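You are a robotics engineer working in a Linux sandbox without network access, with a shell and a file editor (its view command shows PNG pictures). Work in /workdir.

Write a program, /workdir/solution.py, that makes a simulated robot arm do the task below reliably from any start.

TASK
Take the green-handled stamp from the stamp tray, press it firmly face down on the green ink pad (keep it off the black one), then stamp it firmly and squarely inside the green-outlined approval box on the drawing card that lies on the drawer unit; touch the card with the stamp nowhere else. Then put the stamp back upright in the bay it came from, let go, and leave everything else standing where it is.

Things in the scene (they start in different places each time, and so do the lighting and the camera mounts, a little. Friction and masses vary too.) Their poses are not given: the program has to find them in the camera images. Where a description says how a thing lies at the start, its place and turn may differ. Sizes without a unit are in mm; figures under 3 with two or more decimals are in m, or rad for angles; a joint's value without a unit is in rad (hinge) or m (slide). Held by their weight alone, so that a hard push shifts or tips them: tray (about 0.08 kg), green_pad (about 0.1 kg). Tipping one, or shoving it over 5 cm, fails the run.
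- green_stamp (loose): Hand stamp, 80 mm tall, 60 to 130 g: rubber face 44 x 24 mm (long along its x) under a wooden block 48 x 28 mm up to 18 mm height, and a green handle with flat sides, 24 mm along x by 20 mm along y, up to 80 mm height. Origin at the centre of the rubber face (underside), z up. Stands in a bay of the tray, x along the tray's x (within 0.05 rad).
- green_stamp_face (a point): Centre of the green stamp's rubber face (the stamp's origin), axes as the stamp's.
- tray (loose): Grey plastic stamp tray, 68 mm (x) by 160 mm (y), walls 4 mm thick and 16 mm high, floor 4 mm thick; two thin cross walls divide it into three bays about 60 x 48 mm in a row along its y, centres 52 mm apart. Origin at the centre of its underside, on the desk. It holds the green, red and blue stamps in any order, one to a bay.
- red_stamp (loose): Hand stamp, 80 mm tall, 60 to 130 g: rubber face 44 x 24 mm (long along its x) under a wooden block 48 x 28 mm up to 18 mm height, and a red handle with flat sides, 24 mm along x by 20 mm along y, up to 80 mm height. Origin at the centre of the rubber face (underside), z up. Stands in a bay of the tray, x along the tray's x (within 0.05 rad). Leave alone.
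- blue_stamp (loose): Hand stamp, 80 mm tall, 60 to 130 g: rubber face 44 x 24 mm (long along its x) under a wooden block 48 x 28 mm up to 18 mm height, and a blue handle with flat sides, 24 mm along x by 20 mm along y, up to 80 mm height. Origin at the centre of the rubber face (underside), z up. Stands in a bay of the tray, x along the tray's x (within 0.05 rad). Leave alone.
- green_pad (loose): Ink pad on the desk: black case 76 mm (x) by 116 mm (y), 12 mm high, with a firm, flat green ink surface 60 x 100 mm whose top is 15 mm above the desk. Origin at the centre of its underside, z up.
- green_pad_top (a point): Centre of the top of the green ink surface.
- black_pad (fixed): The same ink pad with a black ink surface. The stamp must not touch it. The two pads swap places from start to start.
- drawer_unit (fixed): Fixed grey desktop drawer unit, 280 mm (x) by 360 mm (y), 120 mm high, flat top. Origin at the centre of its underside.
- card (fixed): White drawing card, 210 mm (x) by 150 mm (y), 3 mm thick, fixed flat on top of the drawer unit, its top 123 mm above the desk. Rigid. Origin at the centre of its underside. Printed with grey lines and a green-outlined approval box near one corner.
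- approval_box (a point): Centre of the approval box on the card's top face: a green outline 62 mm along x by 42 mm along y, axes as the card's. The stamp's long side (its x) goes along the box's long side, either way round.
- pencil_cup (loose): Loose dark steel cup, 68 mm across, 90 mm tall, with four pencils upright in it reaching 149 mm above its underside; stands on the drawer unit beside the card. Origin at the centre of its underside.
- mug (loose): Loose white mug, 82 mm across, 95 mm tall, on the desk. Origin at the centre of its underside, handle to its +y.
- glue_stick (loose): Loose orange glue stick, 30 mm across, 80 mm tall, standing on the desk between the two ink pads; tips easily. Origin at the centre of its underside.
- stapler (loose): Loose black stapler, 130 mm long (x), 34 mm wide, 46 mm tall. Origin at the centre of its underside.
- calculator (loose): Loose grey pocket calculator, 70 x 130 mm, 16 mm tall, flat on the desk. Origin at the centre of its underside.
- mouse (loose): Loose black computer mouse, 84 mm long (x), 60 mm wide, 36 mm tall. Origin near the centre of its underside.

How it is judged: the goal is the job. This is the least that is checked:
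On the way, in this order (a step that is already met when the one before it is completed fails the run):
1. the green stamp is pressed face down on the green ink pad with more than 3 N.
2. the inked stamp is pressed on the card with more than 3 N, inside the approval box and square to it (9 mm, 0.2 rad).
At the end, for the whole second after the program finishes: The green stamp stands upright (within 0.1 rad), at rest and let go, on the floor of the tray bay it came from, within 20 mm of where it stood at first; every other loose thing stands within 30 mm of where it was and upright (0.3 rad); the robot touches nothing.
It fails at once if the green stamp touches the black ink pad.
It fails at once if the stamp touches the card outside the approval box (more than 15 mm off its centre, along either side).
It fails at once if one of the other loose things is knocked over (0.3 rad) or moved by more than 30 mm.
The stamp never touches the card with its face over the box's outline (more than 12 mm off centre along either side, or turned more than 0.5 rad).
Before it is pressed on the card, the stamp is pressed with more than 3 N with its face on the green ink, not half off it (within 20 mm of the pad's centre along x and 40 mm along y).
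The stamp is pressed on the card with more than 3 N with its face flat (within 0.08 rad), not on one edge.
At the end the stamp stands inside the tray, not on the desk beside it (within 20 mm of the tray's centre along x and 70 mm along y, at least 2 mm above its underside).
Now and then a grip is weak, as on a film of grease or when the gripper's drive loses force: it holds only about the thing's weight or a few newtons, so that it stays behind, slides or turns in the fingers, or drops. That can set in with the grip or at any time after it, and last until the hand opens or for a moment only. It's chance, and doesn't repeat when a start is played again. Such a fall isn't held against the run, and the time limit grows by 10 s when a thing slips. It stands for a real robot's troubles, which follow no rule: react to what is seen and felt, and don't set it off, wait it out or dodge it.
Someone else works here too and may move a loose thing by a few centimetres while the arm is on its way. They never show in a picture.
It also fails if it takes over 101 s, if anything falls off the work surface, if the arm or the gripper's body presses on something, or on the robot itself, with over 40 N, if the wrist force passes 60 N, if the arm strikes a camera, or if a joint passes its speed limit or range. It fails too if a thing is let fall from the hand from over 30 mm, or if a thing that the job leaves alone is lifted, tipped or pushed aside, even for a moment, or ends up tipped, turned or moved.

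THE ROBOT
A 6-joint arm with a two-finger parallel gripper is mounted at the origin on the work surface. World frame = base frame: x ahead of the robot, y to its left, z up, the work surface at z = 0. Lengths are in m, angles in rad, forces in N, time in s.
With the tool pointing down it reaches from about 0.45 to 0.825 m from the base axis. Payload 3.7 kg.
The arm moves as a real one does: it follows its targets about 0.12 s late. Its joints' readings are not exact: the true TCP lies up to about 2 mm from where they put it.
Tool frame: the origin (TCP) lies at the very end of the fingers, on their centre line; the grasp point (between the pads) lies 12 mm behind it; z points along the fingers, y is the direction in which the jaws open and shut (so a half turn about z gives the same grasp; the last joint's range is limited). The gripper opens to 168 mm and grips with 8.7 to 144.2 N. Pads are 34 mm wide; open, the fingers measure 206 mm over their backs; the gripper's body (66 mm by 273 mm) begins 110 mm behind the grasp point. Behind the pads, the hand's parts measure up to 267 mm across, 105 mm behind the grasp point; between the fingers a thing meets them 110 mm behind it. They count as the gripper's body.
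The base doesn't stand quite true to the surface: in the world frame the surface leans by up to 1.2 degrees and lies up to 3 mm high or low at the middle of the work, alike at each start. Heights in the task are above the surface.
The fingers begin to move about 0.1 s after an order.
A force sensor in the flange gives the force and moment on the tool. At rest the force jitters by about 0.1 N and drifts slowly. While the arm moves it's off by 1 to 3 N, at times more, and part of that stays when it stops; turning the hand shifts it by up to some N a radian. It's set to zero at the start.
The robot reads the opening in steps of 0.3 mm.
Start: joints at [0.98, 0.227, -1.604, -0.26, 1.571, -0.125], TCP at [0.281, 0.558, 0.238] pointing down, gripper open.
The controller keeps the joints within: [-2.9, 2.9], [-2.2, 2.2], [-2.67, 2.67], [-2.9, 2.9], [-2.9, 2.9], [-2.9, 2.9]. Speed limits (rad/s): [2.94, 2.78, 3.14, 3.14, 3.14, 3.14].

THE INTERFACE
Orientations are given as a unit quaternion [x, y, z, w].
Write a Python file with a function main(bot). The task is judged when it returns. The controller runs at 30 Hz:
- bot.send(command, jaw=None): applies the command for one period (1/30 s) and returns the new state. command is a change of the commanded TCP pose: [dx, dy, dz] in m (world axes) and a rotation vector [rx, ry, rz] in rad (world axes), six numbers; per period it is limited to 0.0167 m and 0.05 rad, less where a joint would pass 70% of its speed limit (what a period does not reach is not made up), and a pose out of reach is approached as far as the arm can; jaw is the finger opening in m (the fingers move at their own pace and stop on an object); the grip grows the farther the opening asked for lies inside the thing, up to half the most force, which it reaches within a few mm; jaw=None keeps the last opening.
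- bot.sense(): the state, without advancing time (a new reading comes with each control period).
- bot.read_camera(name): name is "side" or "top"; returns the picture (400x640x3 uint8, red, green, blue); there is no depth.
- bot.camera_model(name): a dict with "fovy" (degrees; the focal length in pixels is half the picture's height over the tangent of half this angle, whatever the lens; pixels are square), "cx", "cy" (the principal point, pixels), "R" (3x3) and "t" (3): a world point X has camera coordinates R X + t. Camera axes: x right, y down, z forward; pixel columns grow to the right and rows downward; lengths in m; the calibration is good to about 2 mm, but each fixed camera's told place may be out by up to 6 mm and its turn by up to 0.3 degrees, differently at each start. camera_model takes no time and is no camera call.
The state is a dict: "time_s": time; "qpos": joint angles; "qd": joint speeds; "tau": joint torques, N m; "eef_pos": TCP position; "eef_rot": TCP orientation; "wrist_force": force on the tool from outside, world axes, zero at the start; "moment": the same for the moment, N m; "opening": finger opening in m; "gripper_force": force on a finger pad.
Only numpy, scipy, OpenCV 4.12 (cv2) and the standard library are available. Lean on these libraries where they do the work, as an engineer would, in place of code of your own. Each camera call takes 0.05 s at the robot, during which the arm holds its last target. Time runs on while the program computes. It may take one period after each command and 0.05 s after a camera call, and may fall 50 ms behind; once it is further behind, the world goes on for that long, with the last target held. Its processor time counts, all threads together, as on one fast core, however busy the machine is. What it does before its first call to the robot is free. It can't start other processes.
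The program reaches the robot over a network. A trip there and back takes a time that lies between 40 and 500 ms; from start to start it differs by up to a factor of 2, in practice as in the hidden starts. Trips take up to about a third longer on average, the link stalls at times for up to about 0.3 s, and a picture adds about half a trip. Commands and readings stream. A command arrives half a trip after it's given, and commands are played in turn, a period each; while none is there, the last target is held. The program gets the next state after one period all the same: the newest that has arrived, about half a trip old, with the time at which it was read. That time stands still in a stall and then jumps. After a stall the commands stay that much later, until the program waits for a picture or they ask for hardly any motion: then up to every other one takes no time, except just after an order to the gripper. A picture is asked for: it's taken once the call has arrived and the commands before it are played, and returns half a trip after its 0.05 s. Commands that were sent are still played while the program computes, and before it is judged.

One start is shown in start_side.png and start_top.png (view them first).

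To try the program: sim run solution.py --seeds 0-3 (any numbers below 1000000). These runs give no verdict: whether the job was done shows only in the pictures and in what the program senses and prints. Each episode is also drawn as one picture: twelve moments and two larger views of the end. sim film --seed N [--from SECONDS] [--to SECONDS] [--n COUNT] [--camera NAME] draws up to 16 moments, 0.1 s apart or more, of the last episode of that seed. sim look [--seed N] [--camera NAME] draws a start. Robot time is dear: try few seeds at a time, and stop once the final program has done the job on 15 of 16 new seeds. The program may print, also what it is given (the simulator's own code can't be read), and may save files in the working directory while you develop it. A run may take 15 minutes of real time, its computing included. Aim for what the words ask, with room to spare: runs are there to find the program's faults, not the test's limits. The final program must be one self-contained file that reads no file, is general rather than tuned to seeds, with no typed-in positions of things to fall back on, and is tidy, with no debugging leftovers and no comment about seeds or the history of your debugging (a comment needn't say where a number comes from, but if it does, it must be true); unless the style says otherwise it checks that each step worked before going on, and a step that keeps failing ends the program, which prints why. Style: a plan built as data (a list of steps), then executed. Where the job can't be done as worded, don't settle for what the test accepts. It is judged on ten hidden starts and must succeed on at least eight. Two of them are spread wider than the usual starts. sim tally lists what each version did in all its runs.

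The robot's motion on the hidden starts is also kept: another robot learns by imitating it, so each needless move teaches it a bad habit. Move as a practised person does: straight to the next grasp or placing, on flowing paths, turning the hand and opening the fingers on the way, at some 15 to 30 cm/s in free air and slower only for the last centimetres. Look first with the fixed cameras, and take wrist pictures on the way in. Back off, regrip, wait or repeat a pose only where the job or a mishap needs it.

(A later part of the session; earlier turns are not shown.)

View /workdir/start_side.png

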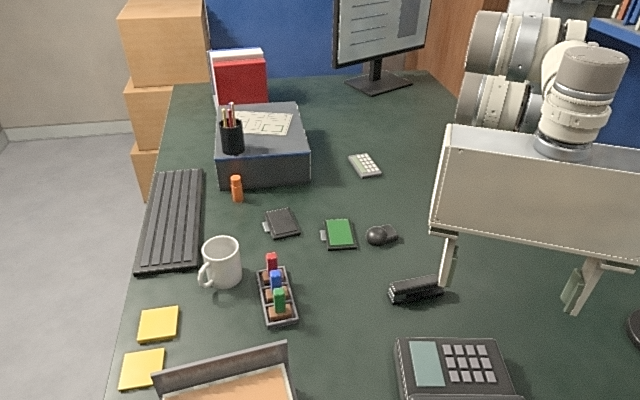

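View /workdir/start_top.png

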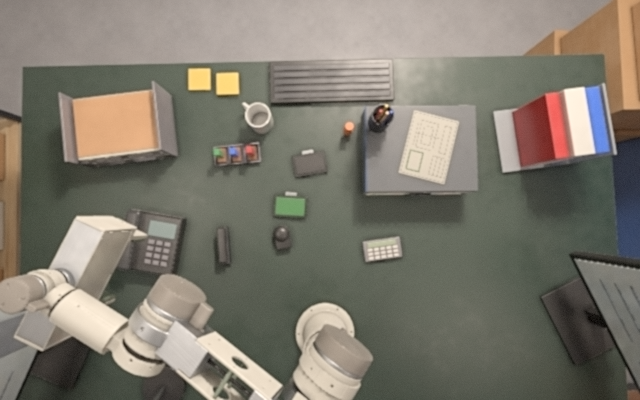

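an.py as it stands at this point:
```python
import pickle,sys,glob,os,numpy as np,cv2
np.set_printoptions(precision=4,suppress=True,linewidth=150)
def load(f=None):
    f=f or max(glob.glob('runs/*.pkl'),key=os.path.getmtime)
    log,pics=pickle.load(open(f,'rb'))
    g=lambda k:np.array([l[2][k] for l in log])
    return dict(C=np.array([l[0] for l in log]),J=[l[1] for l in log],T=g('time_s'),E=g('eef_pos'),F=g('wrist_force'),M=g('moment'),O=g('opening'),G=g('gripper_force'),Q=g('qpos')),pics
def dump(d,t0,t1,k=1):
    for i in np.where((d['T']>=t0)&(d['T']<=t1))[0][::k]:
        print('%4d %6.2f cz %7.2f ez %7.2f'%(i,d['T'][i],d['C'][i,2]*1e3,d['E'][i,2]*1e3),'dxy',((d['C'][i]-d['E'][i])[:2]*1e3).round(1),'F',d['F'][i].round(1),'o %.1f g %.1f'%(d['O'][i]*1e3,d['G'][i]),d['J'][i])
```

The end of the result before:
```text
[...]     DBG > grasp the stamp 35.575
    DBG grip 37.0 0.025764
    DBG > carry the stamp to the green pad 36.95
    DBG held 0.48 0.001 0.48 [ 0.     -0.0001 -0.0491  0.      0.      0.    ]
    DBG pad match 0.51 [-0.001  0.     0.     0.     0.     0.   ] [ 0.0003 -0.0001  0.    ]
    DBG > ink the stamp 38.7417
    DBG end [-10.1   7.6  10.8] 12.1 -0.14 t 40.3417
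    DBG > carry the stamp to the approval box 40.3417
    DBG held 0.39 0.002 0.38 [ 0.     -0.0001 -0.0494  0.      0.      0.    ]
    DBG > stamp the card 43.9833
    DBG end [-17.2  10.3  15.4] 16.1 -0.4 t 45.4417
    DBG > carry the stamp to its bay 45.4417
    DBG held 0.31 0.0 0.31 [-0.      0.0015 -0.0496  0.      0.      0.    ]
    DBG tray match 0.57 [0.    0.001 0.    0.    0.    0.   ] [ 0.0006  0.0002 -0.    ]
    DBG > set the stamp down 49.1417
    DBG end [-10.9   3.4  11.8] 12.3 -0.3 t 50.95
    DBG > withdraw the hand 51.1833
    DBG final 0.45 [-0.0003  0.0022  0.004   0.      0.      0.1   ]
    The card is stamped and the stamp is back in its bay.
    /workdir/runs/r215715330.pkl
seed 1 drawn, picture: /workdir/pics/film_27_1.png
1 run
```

```bash
cd /workdir; sim film --seed 1 --from 9 --to 36 --n 16; python3 - <<'E'
from an import *
import glob
for f in sorted(glob.glob('runs/*.pkl')):
    d,p=load(f); 
    print(f,[ (round(q['s']['opening']*1e3,1),round(q['s']['gripper_force'])) for q in p if q['s']['opening']<.03])
d,p=load('runs/r215715330.pkl')
for i in np.where((d['T']>27)&(d['T']<35.6))[0][::6]: print(round(d['T'][i],2),d['Q'][i].round(2),(d['C'][i]-d['E'][i]).round(4),d['E'][i].round(3),d['F'][i].round(1))
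E
```

```text
picture: /workdir/pics/part_0_1.png
runs/r214560847.pkl [(23.7, 36), (23.7, 36), (23.7, 36)]
runs/r214783986.pkl [(24.1, 23), (24.1, 23), (24.1, 23)]
runs/r214785105.pkl [(24.1, 27), (24.1, 22), (24.1, 22)]
runs/r214785351.pkl [(24.1, 22), (24.1, 22), (24.1, 22)]
runs/r214785407.pkl [(24.1, 34), (24.1, 34), (24.1, 34)]
runs/r214801078.pkl [(24.1, 25), (24.1, 25), (24.1, 25)]
runs/r214801125.pkl [(24.1, 30), (24.1, 30), (24.1, 30)]
runs/r215399262.pkl [(24.1, 25), (24.1, 25), (24.1, 25)]
runs/r215399330.pkl [(24.1, 25), (24.1, 25), (24.1, 25)]
runs/r215399670.pkl [(24.1, 36), (24.1, 36), (24.1, 36)]
runs/r215400791.pkl [(24.1, 36), (24.1, 36), (24.1, 36)]
runs/r215412201.pkl [(24.1, 22), (24.1, 22), (24.1, 22)]
runs/r215414066.pkl [(24.1, 36), (24.1, 36), (24.1, 36)]
runs/r215414309.pkl [(24.4, 41), (24.4, 41), (24.4, 41)]
runs/r215414886.pkl [(24.4, 46), (24.4, 46), (24.4, 46)]
runs/r215675286.pkl [(24.4, 41), (24.1, 23), (25.8, 72)]
runs/r215715330.pkl [(25.1, 68), (25.1, 68), (25.1, 68)]
27.02 [-0.28 -0.37 -2.29 -0.34  1.55  0.73] [-0.0003 -0.0003 -0.0057] [ 0.419 -0.046  0.199] [-7.6  4.  -0.6]
27.21 [-0.24 -0.39 -2.35 -0.44  1.48  0.78] [-0.0012  0.0038 -0.01  ] [ 0.42  -0.05   0.195] [-6.8  1.7 -0.4]
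27.42 [-0.06 -0.38 -2.5  -0.68  1.24  0.93] [-0.0013  0.0017 -0.0096] [ 0.42  -0.048  0.188] [-8.2  5.  -0.1]
27.61 [ 0.12 -0.26 -2.61 -0.92  0.98  1.09] [-0.0017 -0.0004 -0.012 ] [ 0.42  -0.046  0.182] [-8.   6.6 -0.7]
27.82 [ 0.29 -0.02 -2.66 -1.12  0.69  1.28] [-0.0009 -0.0019 -0.0215] [ 0.42  -0.045  0.171] [-9.9  6.7 -2.2]
28.02 [ 0.35  0.19 -2.67 -1.27  0.57  1.37] [-0.0008 -0.0039 -0.0171] [ 0.419 -0.043  0.149] [-8.7  7.3 -4.3]
28.22 [ 0.35  0.32 -2.67 -1.38  0.56  1.38] [-0.0005 -0.002  -0.0007] [ 0.419 -0.045  0.13 ] [-8.6  6.8 -5.2]
28.41 [ 0.35  0.33 -2.67 -1.4   0.56  1.38] [-0.0019 -0.0018 -0.0088] [ 0.42  -0.045  0.13 ] [-8.5  5.6 -3.8]
28.62 [ 0.35  0.37 -2.67 -1.46  0.56  1.38] [-0.0035 -0.0024 -0.0302] [ 0.422 -0.045  0.127] [-9.2  5.9 -2.3]
28.81 [ 0.35  0.53 -2.66 -1.59  0.56  1.38] [-0.0023 -0.0018 -0.0209] [ 0.421 -0.046  0.102] [-7.5  6.6 -3.7]
29.01 [ 0.35  0.65 -2.65 -1.68  0.56  1.38] [ 0.0007 -0.0004 -0.0005] [ 0.418 -0.047  0.08 ] [-8.5  6.4 -5. ]
29.22 [ 0.35  0.66 -2.64 -1.7   0.56  1.38] [-0.0019 -0.0014 -0.0038] [ 0.42  -0.046  0.081] [-9.1  6.3 -3.6]
29.41 [ 0.35  0.66 -2.64 -1.71  0.56  1.38] [-0.0023 -0.0016 -0.0035] [ 0.421 -0.046  0.08 ] [-8.7  6.6 -3.8]
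29.61 [ 0.35  0.68 -2.64 -1.72  0.56  1.38] [-0.0013 -0.0012 -0.0013] [ 0.42  -0.047  0.077] [-8.5  6.  -3.7]
29.82 [ 0.35  0.68 -2.64 -1.72  0.56  1.38] [-0.0018 -0.0013 -0.0017] [ 0.42  -0.046  0.077] [-8.7  6.1 -3.8]
30.02 [ 0.35  0.68 -2.64 -1.72  0.56  1.38] [-0.0014 -0.0012 -0.0016] [ 0.42  -0.047  0.076] [-8.8  6.  -4.2]
30.22 [ 0.35  0.69 -2.64 -1.73  0.56  1.38] [-0.0015 -0.0012 -0.0013] [ 0.42  -0.047  0.075] [-8.7  6.4 -4. ]
30.42 [ 0.35  0.69 -2.64 -1.73  0.56  1.38] [-0.0016 -0.0012 -0.0016] [ 0.42  -0.047  0.075] [-8.2  6.6 -3.7]
30.61 [ 0.35  0.7  -2.64 -1.73  0.56  1.38] [-0.0013 -0.0012 -0.0015] [ 0.42  -0.047  0.074] [-8.7  6.7 -3.7]
30.82 [ 0.35  0.7  -2.63 -1.74  0.56  1.38] [-0.0015 -0.0013 -0.0013] [ 0.42  -0.047  0.073] [-8.5  5.9 -3.8]
31.01 [ 0.35  0.7  -2.63 -1.74  0.56  1.38] [-0.0015 -0.0013 -0.0016] [ 0.42  -0.047  0.073] [-8.5  6.  -3.5]
31.21 [ 0.35  0.71 -2.63 -1.74  0.56  1.38] [-0.0015 -0.0012 -0.0014] [ 0.42  -0.047  0.072] [-8.2  6.8 -1.9]
31.42 [ 0.35  0.71 -2.63 -1.75  0.56  1.38] [-0.0015 -0.0012 -0.0009] [ 0.42  -0.047  0.071] [-8.4  6.  -2.2]
31.61 [ 0.35  0.71 -2.63 -1.75  0.56  1.38] [-0.0014 -0.0011  0.0011] [ 0.42  -0.047  0.071] [-8.9  5.7 -2.3]
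31.81 [ 0.35  0.71 -2.63 -1.74  0.56  1.38] [-0.0014 -0.0009  0.0177] [ 0.42  -0.047  0.072] [-8.9  6.1 -3.6]
32.01 [ 0.35  0.61 -2.65 -1.65  0.56  1.38] [-0.0005 -0.0004  0.022 ] [ 0.419 -0.047  0.086] [-9.7  5.4 -4.2]
32.22 [ 0.35  0.47 -2.66 -1.55  0.56  1.38] [-0.0038 -0.0016 -0.0008] [ 0.422 -0.046  0.111] [-9.2  5.7 -1. ]
32.41 [ 0.35  0.46 -2.67 -1.52  0.56  1.38] [-0.0019 -0.0011  0.0042] [ 0.42  -0.046  0.112] [-8.6  6.6 -3.1]
32.62 [ 0.32  0.37 -2.67 -1.47  0.65  1.31] [ 0.0006 -0.0035  0.0167] [ 0.418 -0.044  0.107] [-9.9  7.4 -5.3]
32.82 [ 0.18  0.1  -2.67 -1.3   0.9   1.15] [-0.0029 -0.0041  0.0114] [ 0.421 -0.043  0.119] [-8.2  6.8 -1.1]
33.02 [-0.01 -0.14 -2.6  -1.02  1.19  0.98] [-0.0049 -0.0035  0.0091] [ 0.423 -0.043  0.129] [-9.5  5.8  0.8]
33.22 [-0.19 -0.25 -2.47 -0.72  1.44  0.82] [-0.0051 -0.0017  0.0205] [ 0.424 -0.045  0.138] [-7.7  2.9  0.7]
33.42 [-0.27 -0.28 -2.37 -0.51  1.54  0.75] [-0.0042  0.0006  0.0207] [ 0.423 -0.047  0.156] [-8.1  2.5 -1.1]
33.62 [-0.27 -0.32 -2.32 -0.43  1.55  0.74] [-0.0051 -0.0024  0.0033] [ 0.424 -0.044  0.175] [-7.7  3.9  1.4]
33.81 [-0.27 -0.32 -2.32 -0.42  1.55  0.75] [-0.0048 -0.0034 -0.0029] [ 0.424 -0.043  0.177] [-7.5  3.8 -0.7]
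34.02 [-0.27 -0.31 -2.32 -0.43  1.55  0.86] [-0.0057 -0.0034 -0.0056] [ 0.424 -0.043  0.175] [-7.9  3.6 -0. ]
34.22 [-0.27 -0.3  -2.33 -0.45  1.55  1.12] [-0.0053 -0.0039 -0.0037] [ 0.424 -0.043  0.17 ] [-8.4  4.8 -0.6]
34.42 [-0.27 -0.3  -2.34 -0.47  1.55  1.39] [-0.0054 -0.0039 -0.0036] [ 0.424 -0.043  0.167] [-7.4  6.8 -1.1]
34.61 [-0.27 -0.29 -2.35 -0.48  1.56  1.65] [-0.0054 -0.0039 -0.004 ] [ 0.424 -0.043  0.164] [-6.5  7.6  0.6]
34.81 [-0.27 -0.29 -2.36 -0.49  1.56  1.92] [-0.0055 -0.004  -0.0062] [ 0.424 -0.043  0.16 ] [-5.6  8.6  0.1]
35.02 [-0.28 -0.28 -2.37 -0.52  1.56  2.2 ] [-0.006  -0.004  -0.0186] [ 0.425 -0.043  0.155] [-4.6  7.6  1. ]
35.21 [-0.28 -0.24 -2.4  -0.59  1.56  2.3 ] [-0.0062 -0.0038 -0.0152] [ 0.425 -0.043  0.139] [-3.7  8.6 -0.1]
```

View /workdir/pics/part_0_1.png

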